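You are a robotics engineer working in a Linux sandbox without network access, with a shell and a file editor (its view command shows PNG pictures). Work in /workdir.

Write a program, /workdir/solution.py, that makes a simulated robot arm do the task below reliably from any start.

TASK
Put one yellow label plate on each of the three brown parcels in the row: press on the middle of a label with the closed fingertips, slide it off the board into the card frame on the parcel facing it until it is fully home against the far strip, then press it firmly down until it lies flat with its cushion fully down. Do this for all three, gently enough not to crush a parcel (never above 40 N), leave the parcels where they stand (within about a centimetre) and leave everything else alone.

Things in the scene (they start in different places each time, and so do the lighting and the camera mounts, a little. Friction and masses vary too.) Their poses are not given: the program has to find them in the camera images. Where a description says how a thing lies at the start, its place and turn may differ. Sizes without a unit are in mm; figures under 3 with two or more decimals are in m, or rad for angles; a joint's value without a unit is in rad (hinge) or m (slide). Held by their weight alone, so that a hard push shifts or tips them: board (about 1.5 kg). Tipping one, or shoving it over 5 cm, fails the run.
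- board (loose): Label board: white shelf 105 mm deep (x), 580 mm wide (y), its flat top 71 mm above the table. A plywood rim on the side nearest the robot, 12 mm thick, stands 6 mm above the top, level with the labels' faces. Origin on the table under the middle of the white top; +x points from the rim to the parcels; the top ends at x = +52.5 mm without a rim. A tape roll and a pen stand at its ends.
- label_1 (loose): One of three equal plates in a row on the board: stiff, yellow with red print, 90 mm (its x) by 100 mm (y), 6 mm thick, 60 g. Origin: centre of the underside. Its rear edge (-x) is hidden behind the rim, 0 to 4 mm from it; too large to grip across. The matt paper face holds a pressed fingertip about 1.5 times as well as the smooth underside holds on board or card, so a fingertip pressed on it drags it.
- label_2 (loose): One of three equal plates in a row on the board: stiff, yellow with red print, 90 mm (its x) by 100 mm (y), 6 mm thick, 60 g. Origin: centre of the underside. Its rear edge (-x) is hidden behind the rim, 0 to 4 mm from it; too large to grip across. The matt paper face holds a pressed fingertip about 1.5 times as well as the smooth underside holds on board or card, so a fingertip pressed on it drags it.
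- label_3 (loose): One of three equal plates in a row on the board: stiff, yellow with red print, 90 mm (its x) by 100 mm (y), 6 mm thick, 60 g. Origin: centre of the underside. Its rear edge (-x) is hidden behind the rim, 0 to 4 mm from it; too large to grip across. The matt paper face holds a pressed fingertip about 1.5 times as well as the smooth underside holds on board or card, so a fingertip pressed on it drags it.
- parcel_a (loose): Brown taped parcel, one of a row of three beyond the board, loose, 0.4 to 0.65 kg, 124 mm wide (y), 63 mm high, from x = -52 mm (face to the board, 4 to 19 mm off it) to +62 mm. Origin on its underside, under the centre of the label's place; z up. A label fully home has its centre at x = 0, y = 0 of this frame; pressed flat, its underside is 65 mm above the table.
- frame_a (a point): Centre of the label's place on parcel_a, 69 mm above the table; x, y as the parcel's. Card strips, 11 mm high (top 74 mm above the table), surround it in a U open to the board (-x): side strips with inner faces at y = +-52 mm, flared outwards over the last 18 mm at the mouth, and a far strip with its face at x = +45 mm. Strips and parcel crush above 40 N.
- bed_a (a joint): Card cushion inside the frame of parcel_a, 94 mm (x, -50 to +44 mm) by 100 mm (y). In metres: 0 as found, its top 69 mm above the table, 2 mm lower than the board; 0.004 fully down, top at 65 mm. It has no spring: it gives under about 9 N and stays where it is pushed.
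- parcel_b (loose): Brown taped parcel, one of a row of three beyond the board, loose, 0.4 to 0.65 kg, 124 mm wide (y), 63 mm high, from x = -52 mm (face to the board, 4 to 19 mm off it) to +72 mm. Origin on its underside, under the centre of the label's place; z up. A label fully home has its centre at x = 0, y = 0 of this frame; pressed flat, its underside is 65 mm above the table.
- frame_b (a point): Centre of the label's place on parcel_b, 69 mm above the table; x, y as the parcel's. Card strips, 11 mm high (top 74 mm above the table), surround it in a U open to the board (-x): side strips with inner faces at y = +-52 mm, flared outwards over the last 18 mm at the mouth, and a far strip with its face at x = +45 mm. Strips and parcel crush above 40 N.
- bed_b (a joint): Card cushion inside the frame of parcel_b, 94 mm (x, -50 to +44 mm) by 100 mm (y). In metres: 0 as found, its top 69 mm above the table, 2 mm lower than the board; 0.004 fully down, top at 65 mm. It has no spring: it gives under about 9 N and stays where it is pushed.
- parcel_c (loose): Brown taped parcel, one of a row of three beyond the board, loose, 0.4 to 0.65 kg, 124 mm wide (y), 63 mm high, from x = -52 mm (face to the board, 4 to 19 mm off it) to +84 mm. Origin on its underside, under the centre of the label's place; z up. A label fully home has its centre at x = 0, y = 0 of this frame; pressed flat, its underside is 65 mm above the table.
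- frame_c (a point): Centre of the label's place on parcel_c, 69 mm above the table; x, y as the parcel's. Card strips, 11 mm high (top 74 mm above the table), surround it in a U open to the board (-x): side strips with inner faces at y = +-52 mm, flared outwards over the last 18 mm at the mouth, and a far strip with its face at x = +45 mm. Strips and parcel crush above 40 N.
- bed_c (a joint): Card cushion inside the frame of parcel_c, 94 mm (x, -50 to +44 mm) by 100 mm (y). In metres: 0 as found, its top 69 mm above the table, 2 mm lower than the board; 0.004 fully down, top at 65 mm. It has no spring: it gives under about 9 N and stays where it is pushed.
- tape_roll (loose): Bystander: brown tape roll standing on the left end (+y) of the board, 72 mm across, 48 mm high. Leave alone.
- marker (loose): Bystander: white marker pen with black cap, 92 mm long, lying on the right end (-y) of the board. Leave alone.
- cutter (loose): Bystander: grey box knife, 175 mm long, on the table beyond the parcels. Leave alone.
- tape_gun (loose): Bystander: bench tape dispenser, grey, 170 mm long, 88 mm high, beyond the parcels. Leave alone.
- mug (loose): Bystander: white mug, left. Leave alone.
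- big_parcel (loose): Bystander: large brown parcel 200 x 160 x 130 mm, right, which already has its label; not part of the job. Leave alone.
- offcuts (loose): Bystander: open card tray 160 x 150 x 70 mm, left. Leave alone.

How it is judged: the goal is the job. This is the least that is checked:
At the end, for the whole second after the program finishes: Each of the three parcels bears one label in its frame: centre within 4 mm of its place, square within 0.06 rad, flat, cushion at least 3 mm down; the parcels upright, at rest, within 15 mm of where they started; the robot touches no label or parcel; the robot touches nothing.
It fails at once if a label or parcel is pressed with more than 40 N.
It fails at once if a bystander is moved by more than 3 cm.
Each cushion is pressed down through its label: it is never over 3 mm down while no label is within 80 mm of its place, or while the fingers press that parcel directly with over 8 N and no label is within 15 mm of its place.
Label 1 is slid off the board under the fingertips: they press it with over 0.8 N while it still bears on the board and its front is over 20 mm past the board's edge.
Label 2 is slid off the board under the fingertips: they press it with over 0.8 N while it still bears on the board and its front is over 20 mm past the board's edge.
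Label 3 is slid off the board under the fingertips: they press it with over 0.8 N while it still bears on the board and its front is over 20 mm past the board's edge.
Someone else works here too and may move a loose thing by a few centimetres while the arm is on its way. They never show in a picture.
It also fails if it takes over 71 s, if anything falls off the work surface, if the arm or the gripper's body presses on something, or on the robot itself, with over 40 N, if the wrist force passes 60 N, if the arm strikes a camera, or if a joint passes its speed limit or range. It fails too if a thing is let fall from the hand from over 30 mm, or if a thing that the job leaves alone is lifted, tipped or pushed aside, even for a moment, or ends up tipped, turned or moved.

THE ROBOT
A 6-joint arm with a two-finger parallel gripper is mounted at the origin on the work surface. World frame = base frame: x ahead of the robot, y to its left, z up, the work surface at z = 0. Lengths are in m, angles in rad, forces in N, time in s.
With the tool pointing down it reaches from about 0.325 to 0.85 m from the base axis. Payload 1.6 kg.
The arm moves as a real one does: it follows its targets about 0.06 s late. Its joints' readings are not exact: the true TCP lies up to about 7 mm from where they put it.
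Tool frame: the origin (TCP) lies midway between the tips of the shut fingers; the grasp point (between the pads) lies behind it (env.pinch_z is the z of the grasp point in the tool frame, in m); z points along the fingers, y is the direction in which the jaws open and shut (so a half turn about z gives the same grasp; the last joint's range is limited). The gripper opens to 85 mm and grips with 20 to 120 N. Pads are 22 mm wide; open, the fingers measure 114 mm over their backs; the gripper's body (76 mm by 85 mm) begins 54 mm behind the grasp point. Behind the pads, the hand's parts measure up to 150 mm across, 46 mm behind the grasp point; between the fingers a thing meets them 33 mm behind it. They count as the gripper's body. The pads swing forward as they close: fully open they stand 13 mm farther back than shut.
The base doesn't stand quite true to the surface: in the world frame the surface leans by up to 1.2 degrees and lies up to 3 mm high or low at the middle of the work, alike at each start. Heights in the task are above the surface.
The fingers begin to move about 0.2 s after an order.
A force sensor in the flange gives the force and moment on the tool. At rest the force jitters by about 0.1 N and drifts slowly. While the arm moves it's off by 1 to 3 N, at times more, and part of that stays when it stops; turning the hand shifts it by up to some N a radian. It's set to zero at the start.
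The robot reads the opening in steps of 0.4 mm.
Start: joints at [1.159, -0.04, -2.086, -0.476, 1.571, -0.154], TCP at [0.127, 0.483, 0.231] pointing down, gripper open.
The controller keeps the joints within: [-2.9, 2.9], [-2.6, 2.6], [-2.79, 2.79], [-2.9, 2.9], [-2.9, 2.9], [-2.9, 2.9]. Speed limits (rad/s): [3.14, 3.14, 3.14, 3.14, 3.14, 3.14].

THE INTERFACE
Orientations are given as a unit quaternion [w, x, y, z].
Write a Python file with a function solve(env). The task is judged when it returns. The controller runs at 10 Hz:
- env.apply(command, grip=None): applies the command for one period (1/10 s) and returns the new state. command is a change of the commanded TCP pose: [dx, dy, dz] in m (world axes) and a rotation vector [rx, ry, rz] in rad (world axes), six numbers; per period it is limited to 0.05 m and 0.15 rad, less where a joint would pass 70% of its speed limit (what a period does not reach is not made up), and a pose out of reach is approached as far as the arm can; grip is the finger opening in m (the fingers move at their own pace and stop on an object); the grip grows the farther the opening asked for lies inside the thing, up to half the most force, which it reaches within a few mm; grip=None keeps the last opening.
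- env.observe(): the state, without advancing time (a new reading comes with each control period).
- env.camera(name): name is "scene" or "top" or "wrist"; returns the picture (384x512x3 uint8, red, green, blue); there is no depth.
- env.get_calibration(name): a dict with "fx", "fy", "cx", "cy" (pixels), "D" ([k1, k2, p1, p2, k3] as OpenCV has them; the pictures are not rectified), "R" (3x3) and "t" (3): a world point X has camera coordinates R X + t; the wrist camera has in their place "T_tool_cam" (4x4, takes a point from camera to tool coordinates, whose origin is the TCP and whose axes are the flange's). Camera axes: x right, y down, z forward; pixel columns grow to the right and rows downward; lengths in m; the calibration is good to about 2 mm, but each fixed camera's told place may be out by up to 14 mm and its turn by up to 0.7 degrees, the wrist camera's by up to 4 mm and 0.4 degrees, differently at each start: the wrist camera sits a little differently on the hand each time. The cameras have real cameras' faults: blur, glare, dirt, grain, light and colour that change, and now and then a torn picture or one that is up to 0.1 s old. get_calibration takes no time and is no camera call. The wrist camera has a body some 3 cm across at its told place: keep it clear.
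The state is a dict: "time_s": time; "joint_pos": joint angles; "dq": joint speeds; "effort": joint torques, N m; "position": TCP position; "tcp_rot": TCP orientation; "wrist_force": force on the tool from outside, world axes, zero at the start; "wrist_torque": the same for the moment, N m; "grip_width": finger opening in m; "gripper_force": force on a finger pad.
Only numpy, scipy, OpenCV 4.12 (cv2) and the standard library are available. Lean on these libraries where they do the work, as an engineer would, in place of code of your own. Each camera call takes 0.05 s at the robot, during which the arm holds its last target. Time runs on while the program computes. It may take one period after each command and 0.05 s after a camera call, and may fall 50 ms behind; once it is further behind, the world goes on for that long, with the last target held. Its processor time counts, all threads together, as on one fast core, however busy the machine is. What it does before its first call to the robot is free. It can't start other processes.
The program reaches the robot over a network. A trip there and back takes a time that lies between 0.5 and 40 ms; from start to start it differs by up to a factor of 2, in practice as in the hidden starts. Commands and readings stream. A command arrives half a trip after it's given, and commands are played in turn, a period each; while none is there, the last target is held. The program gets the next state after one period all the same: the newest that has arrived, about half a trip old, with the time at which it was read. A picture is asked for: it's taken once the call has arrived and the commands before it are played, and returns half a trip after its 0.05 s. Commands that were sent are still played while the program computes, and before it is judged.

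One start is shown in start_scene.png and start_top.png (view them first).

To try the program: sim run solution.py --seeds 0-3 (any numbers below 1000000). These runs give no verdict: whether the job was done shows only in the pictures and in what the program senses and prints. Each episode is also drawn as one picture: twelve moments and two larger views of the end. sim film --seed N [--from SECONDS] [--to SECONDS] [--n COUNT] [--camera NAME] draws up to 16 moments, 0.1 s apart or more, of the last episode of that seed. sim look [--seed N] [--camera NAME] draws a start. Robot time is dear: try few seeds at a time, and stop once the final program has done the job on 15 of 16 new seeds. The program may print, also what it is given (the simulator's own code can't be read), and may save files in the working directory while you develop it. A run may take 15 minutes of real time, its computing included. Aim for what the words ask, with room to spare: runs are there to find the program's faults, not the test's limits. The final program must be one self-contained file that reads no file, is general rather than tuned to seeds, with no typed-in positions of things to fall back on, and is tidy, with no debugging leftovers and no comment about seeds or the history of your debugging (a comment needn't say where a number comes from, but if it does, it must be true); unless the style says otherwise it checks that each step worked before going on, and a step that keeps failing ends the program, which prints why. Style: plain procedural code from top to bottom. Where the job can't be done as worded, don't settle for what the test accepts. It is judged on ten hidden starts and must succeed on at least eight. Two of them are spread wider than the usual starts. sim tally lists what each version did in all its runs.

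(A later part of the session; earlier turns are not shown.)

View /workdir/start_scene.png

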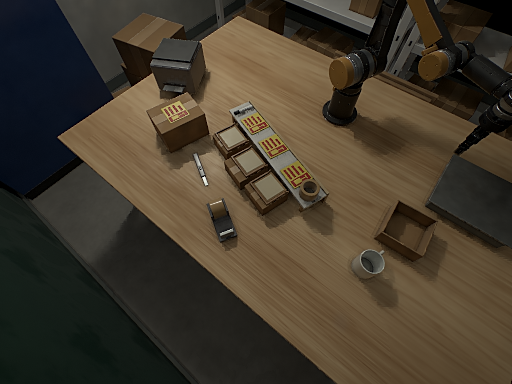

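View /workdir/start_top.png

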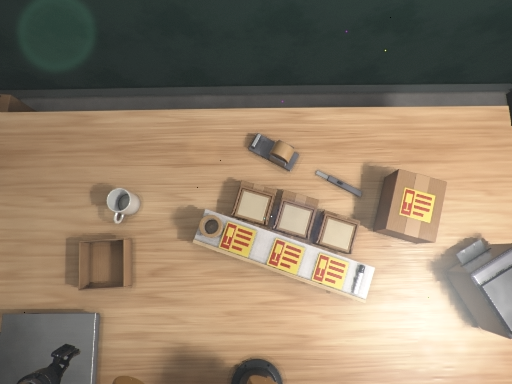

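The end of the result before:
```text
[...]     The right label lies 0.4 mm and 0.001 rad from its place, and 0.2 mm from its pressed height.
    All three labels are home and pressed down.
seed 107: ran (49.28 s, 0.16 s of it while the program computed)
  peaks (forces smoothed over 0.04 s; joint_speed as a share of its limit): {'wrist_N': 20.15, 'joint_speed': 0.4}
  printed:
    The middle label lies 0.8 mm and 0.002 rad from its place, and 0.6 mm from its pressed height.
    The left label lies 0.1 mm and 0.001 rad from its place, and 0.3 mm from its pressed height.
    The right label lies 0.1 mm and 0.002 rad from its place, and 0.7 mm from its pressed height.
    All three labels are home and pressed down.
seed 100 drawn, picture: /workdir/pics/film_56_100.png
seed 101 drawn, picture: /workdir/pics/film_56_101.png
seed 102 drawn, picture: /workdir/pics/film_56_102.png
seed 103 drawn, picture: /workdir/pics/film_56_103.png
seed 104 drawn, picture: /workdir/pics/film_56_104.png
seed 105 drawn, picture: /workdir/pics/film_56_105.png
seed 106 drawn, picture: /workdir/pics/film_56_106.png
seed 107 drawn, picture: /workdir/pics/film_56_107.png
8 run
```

```bash
cd /workdir; sim run solution.py --seeds 108-115 | grep -v printed; python3 - <<'E'
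import cv2,glob,numpy as np
for name,rng in (('m',range(100,108)),('n',range(108,116))):
    L=[]
    for s in rng:
        im=cv2.imread(glob.glob('pics/film_*_%d.png'%s)[0])[675:].copy(); cv2.putText(im,str(s),(620,60),0,1.2,(0,255,255),2); L.append(cv2.resize(im,None,fx=.83,fy=.83,interpolation=cv2.INTER_AREA))
    cv2.imwrite('dev/%s.png'%name,np.vstack([np.hstack(L[i:i+2]) for i in range(0,8,2)]))
E
sim tally | tail -8
```

View /workdir/dev/m.png

View /workdir/dev/n.png

```text
seed 108: ran (48.67 s, 0.14 s of it while the program computed)
  peaks (forces smoothed over 0.04 s; joint_speed as a share of its limit): {'wrist_N': 20.81, 'joint_speed': 0.39}
    The middle label lies 0.6 mm and 0.004 rad from its place, and 0.1 mm from its pressed height.
    The left label lies 0.5 mm and 0.003 rad from its place, and 0.5 mm from its pressed height.
    The right label lies 0.4 mm and 0.002 rad from its place, and 0.3 mm from its pressed height.
    All three labels are home and pressed down.
seed 109: ran (50.61 s, 0.17 s of it while the program computed)
  peaks (forces smoothed over 0.04 s; joint_speed as a share of its limit): {'wrist_N': 20.15, 'joint_speed': 0.39}
    The middle label lies 0.5 mm and 0.002 rad from its place, and 0.4 mm from its pressed height.
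    The left label lies 0.8 mm and 0.001 rad from its place, and 0.1 mm from its pressed height.
    The right label lies 0.6 mm and 0.003 rad from its place, and 0.1 mm from its pressed height.
    All three labels are home and pressed down.
seed 110: ran (51.18 s, 0.16 s of it while the program computed)
  peaks (forces smoothed over 0.04 s; joint_speed as a share of its limit): {'wrist_N': 20.48, 'joint_speed': 0.35}
    The middle label lies 0.3 mm and 0.001 rad from its place, and 0.5 mm from its pressed height.
    The left label lies 0.5 mm and 0.003 rad from its place, and 0.2 mm from its pressed height.
    The right label lies 0.3 mm and 0.002 rad from its place, and 0.4 mm from its pressed height.
    All three labels are home and pressed down.
seed 111: ran (50.5 s, 0.15 s of it while the program computed)
  peaks (forces smoothed over 0.04 s; joint_speed as a share of its limit): {'wrist_N': 21.08, 'joint_speed': 0.44}
    The middle label lies 0.2 mm and 0.000 rad from its place, and 0.3 mm from its pressed height.
    The left label lies 0.3 mm and 0.001 rad from its place, and 0.8 mm from its pressed height.
    The right label lies 0.5 mm and 0.001 rad from its place, and 0.5 mm from its pressed height.
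    All three labels are home and pressed down.
seed 112: ran (49.73 s, 0.16 s of it while the program computed)
  peaks (forces smoothed over 0.04 s; joint_speed as a share of its limit): {'wrist_N': 21.3, 'joint_speed': 0.28}
    The middle label lies 0.7 mm and 0.001 rad from its place, and 0.5 mm from its pressed height.
    The left label lies 0.9 mm and 0.002 rad from its place, and 0.1 mm from its pressed height.
    The right label lies 0.8 mm and 0.002 rad from its place, and 0.7 mm from its pressed height.
    All three labels are home and pressed down.
seed 113: ran (49.58 s, 0.14 s of it while the program computed)
  peaks (forces smoothed over 0.04 s; joint_speed as a share of its limit): {'wrist_N': 20.57, 'joint_speed': 0.4}
    The middle label lies 0.3 mm and 0.000 rad from its place, and 0.2 mm from its pressed height.
    The left label lies 2.0 mm and 0.002 rad from its place, and 0.2 mm from its pressed height.
    The right label lies 0.2 mm and 0.002 rad from its place, and 0.2 mm from its pressed height.
    All three labels are home and pressed down.
seed 114: ran (49.29 s, 0.13 s of it while the program computed)
  peaks (forces smoothed over 0.04 s; joint_speed as a share of its limit): {'wrist_N': 20.73, 'joint_speed': 0.46}
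    The middle label lies 0.1 mm and 0.002 rad from its place, and 0.1 mm from its pressed height.
    The left label lies 0.4 mm and 0.004 rad from its place, and 0.7 mm from its pressed height.
    The right label lies 0.1 mm and 0.003 rad from its place, and 0.4 mm from its pressed height.
    All three labels are home and pressed down.
seed 115: ran (41.43 s, 0.13 s of it while the program computed)
  peaks (forces smoothed over 0.04 s; joint_speed as a share of its limit): {'wrist_N': 18.44, 'joint_speed': 0.32}
    An attempt at the middle label failed: the label slipped too far under the fingertips.
    An attempt at the middle label failed: the label slipped too far under the fingertips.
    An attempt at the middle label failed: the label slipped too far under the fingertips.
    An attempt at the middle label failed: the label slipped too far under the fingertips.
    Stopped: the middle label could not be placed in 4 attempts.
seed 108 drawn, picture: /workdir/pics/film_64_108.png
seed 109 drawn, picture: /workdir/pics/film_64_109.png
seed 110 drawn, picture: /workdir/pics/film_64_110.png
seed 111 drawn, picture: /workdir/pics/film_64_111.png
seed 112 drawn, picture: /workdir/pics/film_64_112.png
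seed 113 drawn, picture: /workdir/pics/film_64_113.png
seed 114 drawn, picture: /workdir/pics/film_64_114.png
seed 115 drawn, picture: /workdir/pics/film_64_115.png
8 run
version 13, dev/inj2.py: 1 runs, on seeds 13; peak wrist force 22 N, highest fall 0 mm, largest shift of a thing to be left alone 0 mm
version 14, dev/inj0.py: 1 runs, on seeds 11; peak wrist force 13 N, highest fall 0 mm, largest shift of a thing to be left alone 0 mm
version 15, dev/inj1.py: 1 runs, on seeds 12; peak wrist force 21 N, highest fall 0 mm, largest shift of a thing to be left alone 0 mm
version 16, dev/inj2.py: 1 runs, on seeds 13; peak wrist force 22 N, highest fall 0 mm, largest shift of a thing to be left alone 0 mm
version 17, dev/inj0.py: 1 runs, on seeds 11; peak wrist force 20 N, highest fall 0 mm, largest shift of a thing to be left alone 0 mm
version 18, dev/inj1.py: 1 runs, on seeds 12; peak wrist force 22 N, highest fall 0 mm, largest shift of a thing to be left alone 0 mm
version 19, dev/inj2.py: 1 runs, on seeds 13; peak wrist force 21 N, highest fall 0 mm, largest shift of a thing to be left alone 1 mm
version 20, solution.py as it stands: 16 runs, on seeds 100-115; peak wrist force 22 N, highest fall 0 mm, largest shift of a thing to be left alone 0 mm
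```

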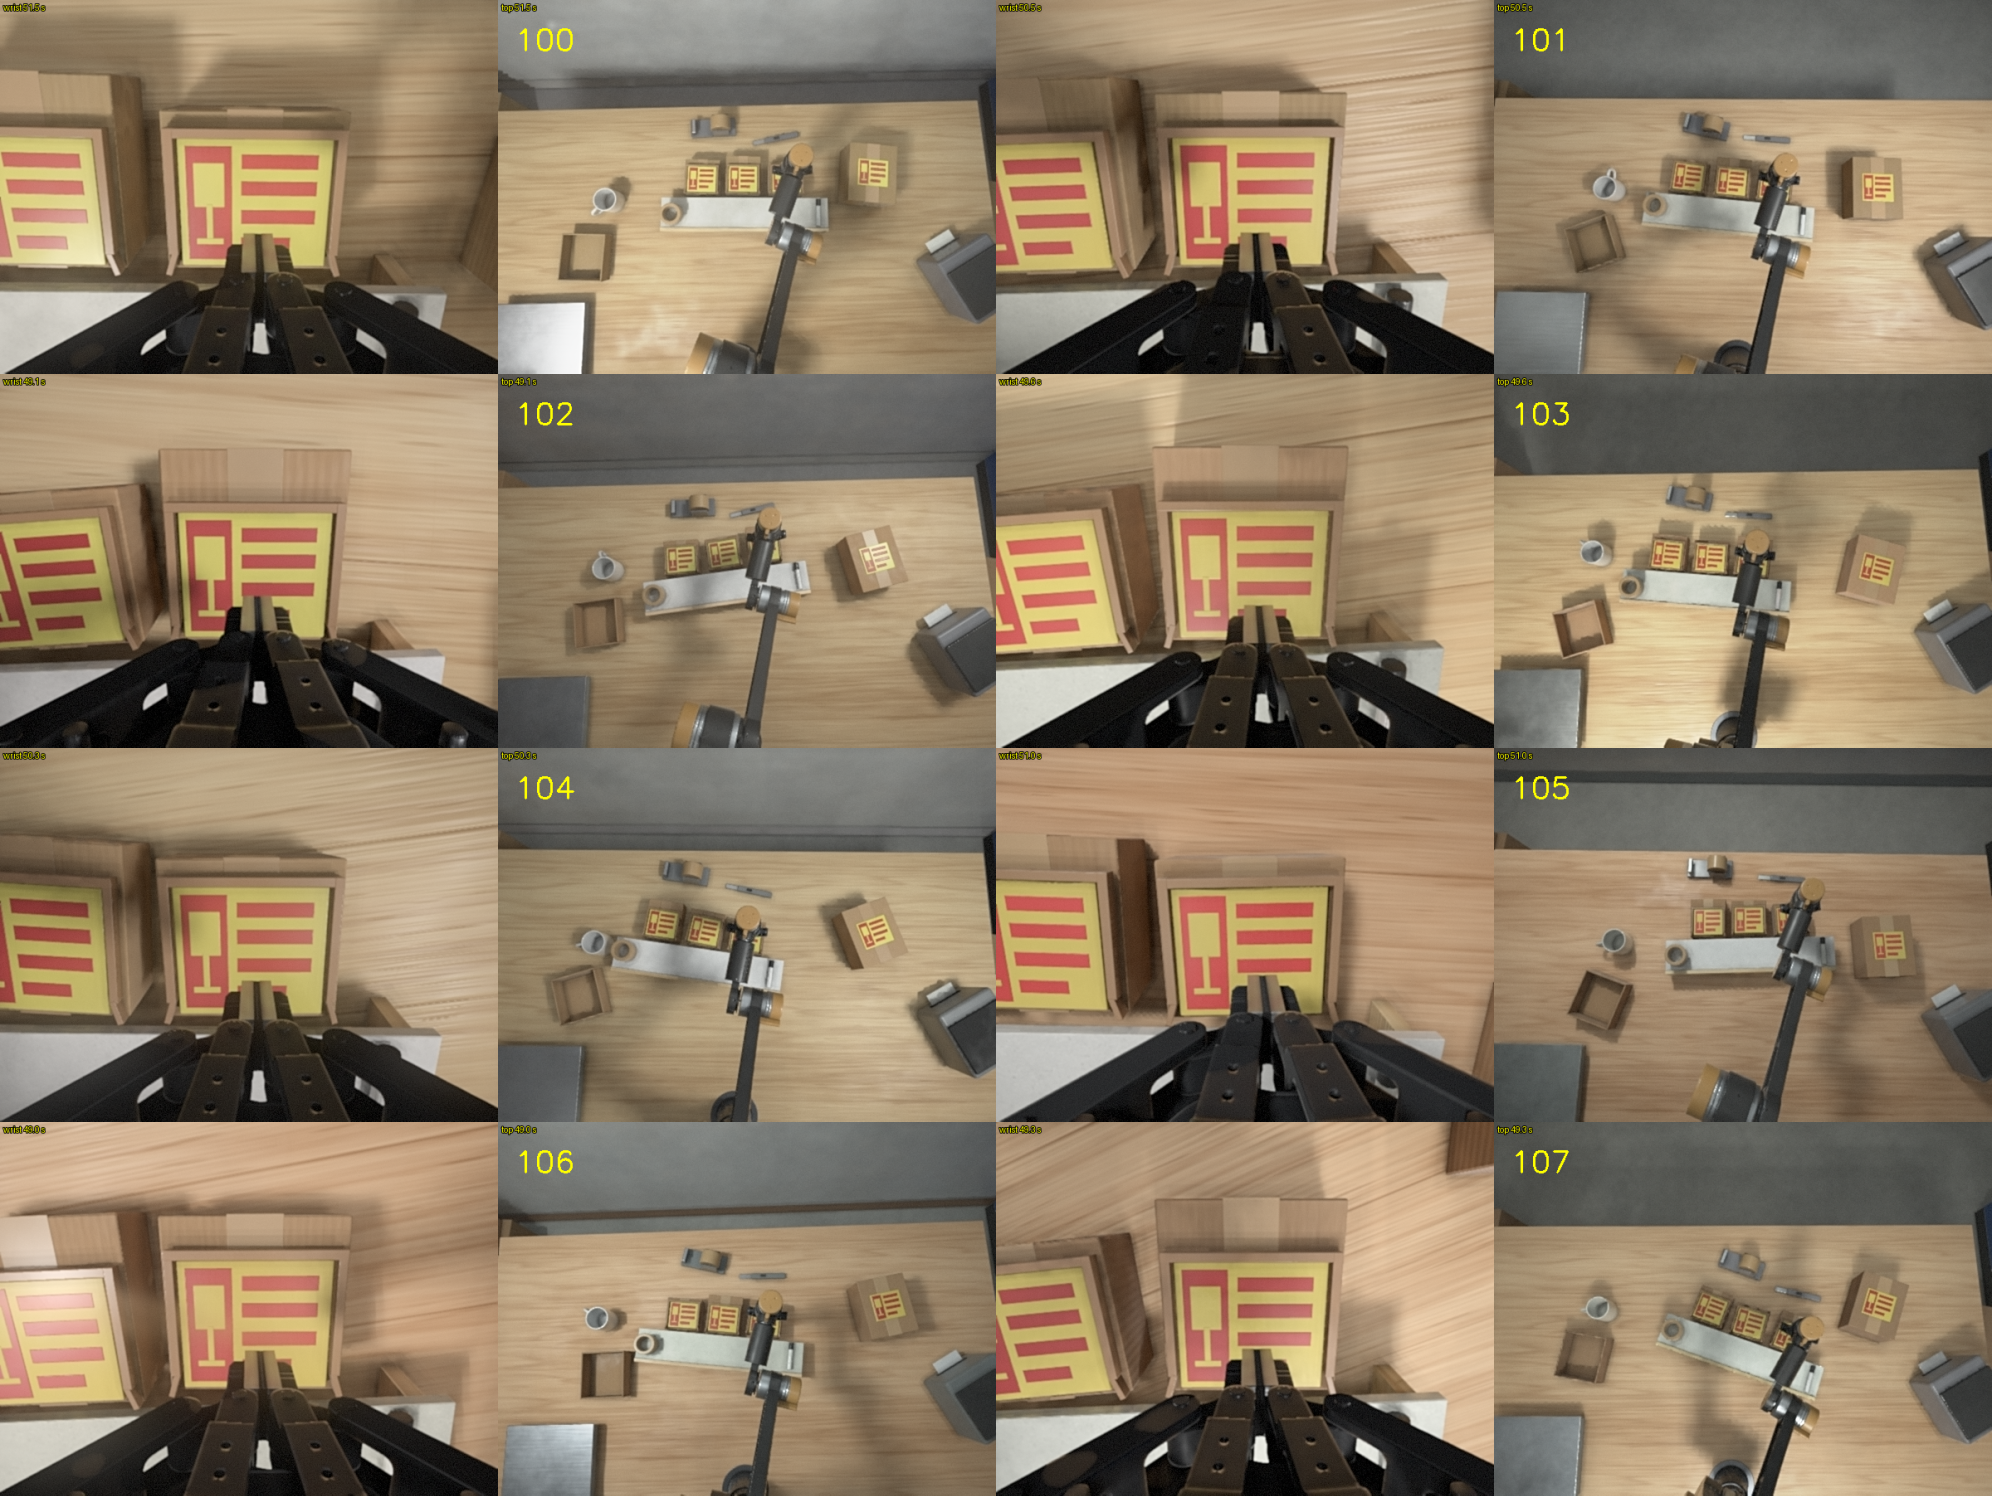

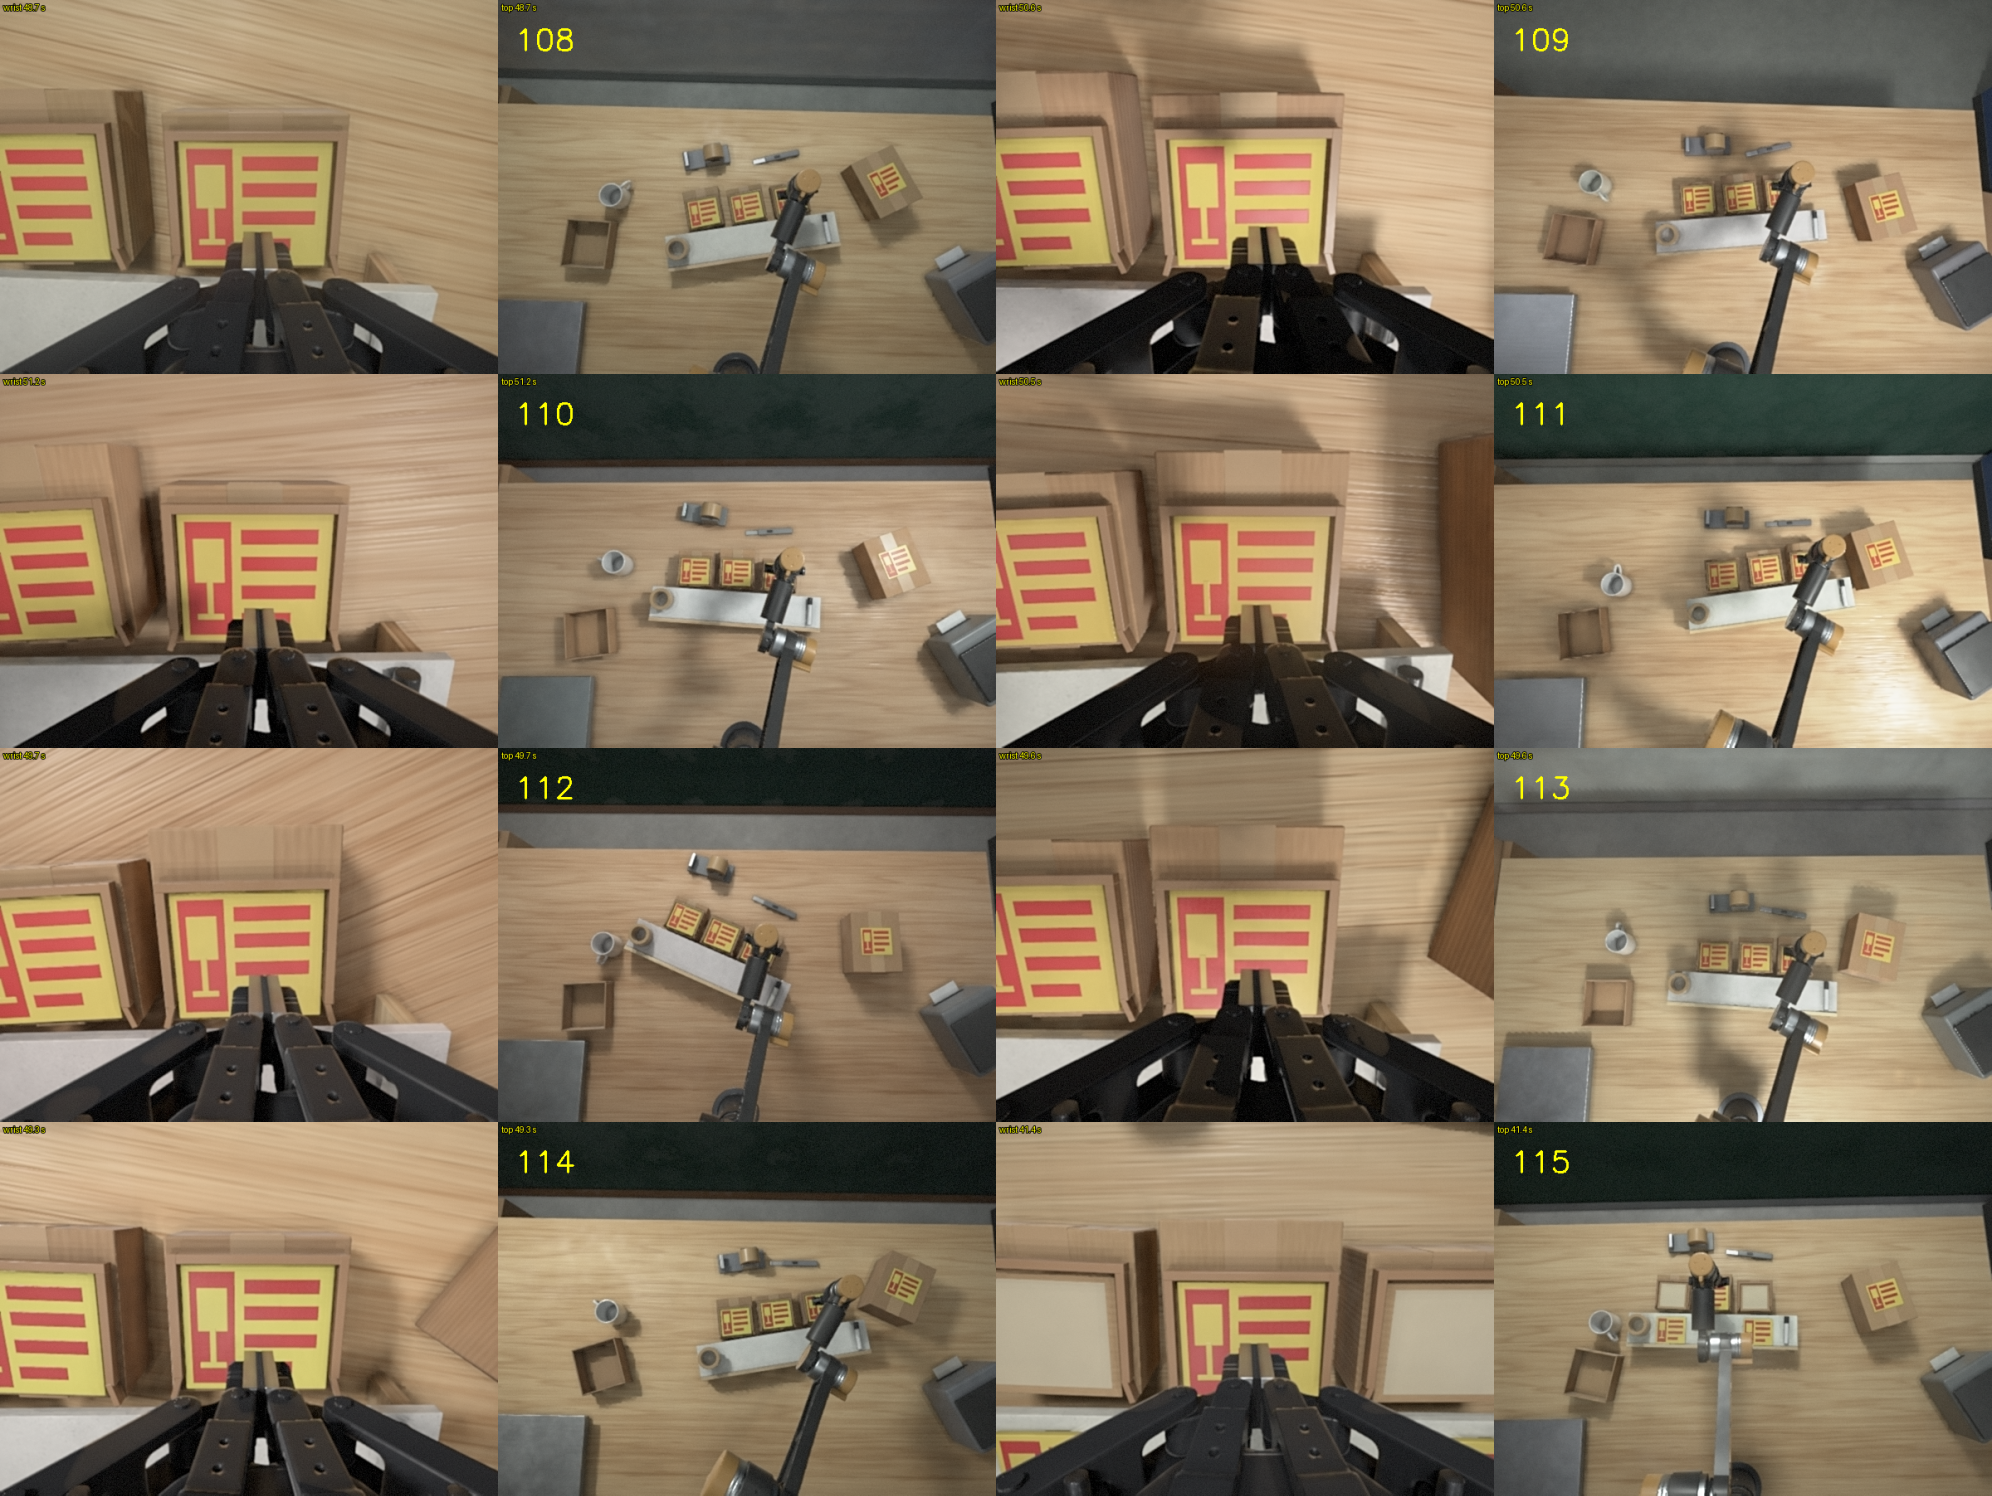

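```bash
cd /workdir; sim film --seed 115 --from 2 --to 16 --n 16 --camera wrist; cp $(ls -t pics/* | head -1) dev/m.png; sim film --seed 115 --from 0 --to 8 --n 9 --camera top;  cp $(ls -t pics/* | head -1) dev/n.png; sim tally | head -13
```

View /workdir/dev/m.png

View /workdir/dev/n.png

```text
picture: /workdir/pics/part_0_115.png
picture: /workdir/pics/part_1_115.png
versions 1-8: 28 runs
version 9, dev/run.py: 3 runs, on seeds 0-2; peak wrist force 22 N, highest fall 0 mm, largest shift of a thing to be left alone 0 mm
version 10, dev/run.py: 8 runs, on seeds 3-10; peak wrist force 24 N, highest fall 0 mm, largest shift of a thing to be left alone 0 mm
version 11, dev/inj0.py: 1 runs, on seeds 11; peak wrist force 21 N, highest fall 0 mm, largest shift of a thing to be left alone 0 mm
version 12, dev/inj1.py: 1 runs, on seeds 12; peak wrist force 14 N, highest fall 0 mm, largest shift of a thing to be left alone 0 mm
version 13, dev/inj2.py: 1 runs, on seeds 13; peak wrist force 22 N, highest fall 0 mm, largest shift of a thing to be left alone 0 mm
version 14, dev/inj0.py: 1 runs, on seeds 11; peak wrist force 13 N, highest fall 0 mm, largest shift of a thing to be left alone 0 mm
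version 15, dev/inj1.py: 1 runs, on seeds 12; peak wrist force 21 N, highest fall 0 mm, largest shift of a thing to be left alone 0 mm
version 16, dev/inj2.py: 1 runs, on seeds 13; peak wrist force 22 N, highest fall 0 mm, largest shift of a thing to be left alone 0 mm
version 17, dev/inj0.py: 1 runs, on seeds 11; peak wrist force 20 N, highest fall 0 mm, largest shift of a thing to be left alone 0 mm
version 18, dev/inj1.py: 1 runs, on seeds 12; peak wrist force 22 N, highest fall 0 mm, largest shift of a thing to be left alone 0 mm
version 19, dev/inj2.py: 1 runs, on seeds 13; peak wrist force 21 N, highest fall 0 mm, largest shift of a thing to be left alone 1 mm
version 20, solution.py as it stands: 16 runs, on seeds 100-115; peak wrist force 22 N, highest fall 0 mm, largest shift of a thing to be left alone 0 mm
```

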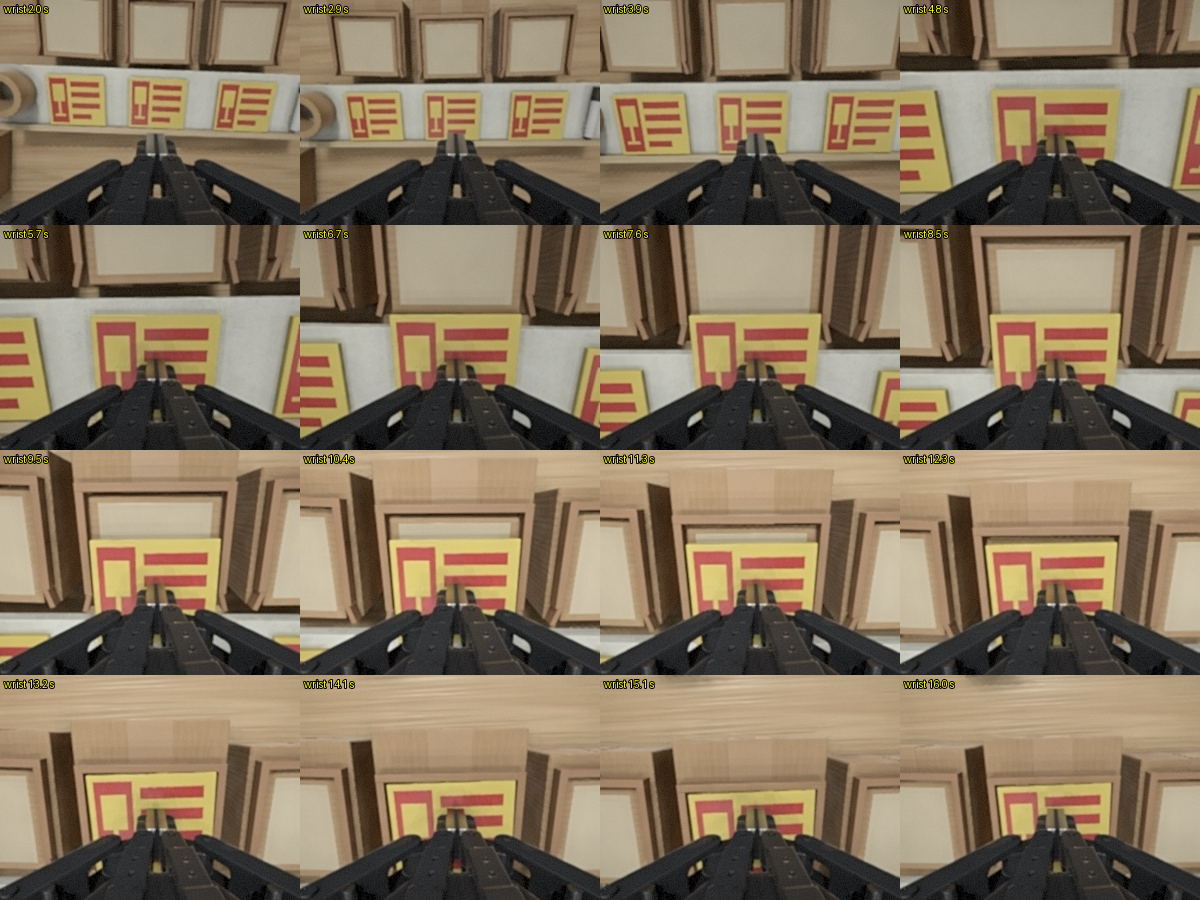

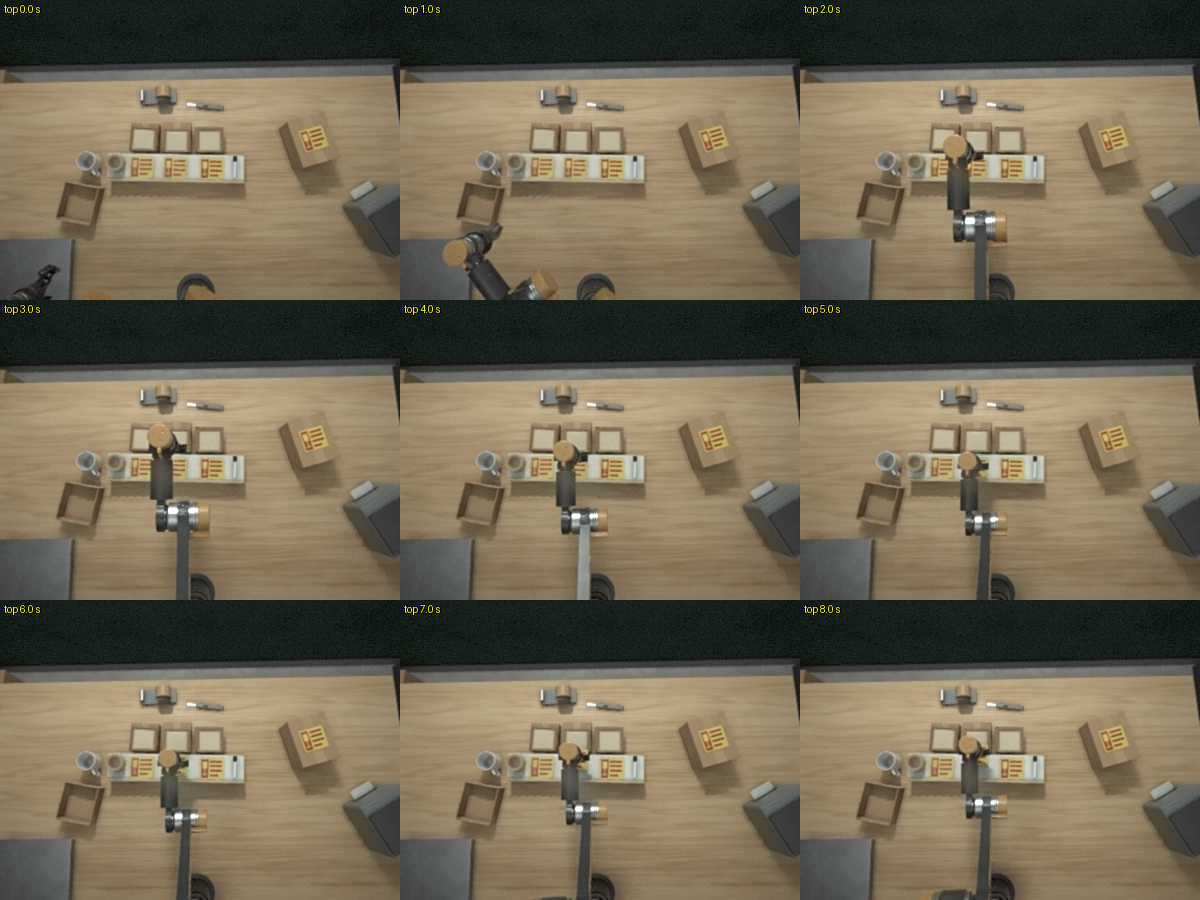

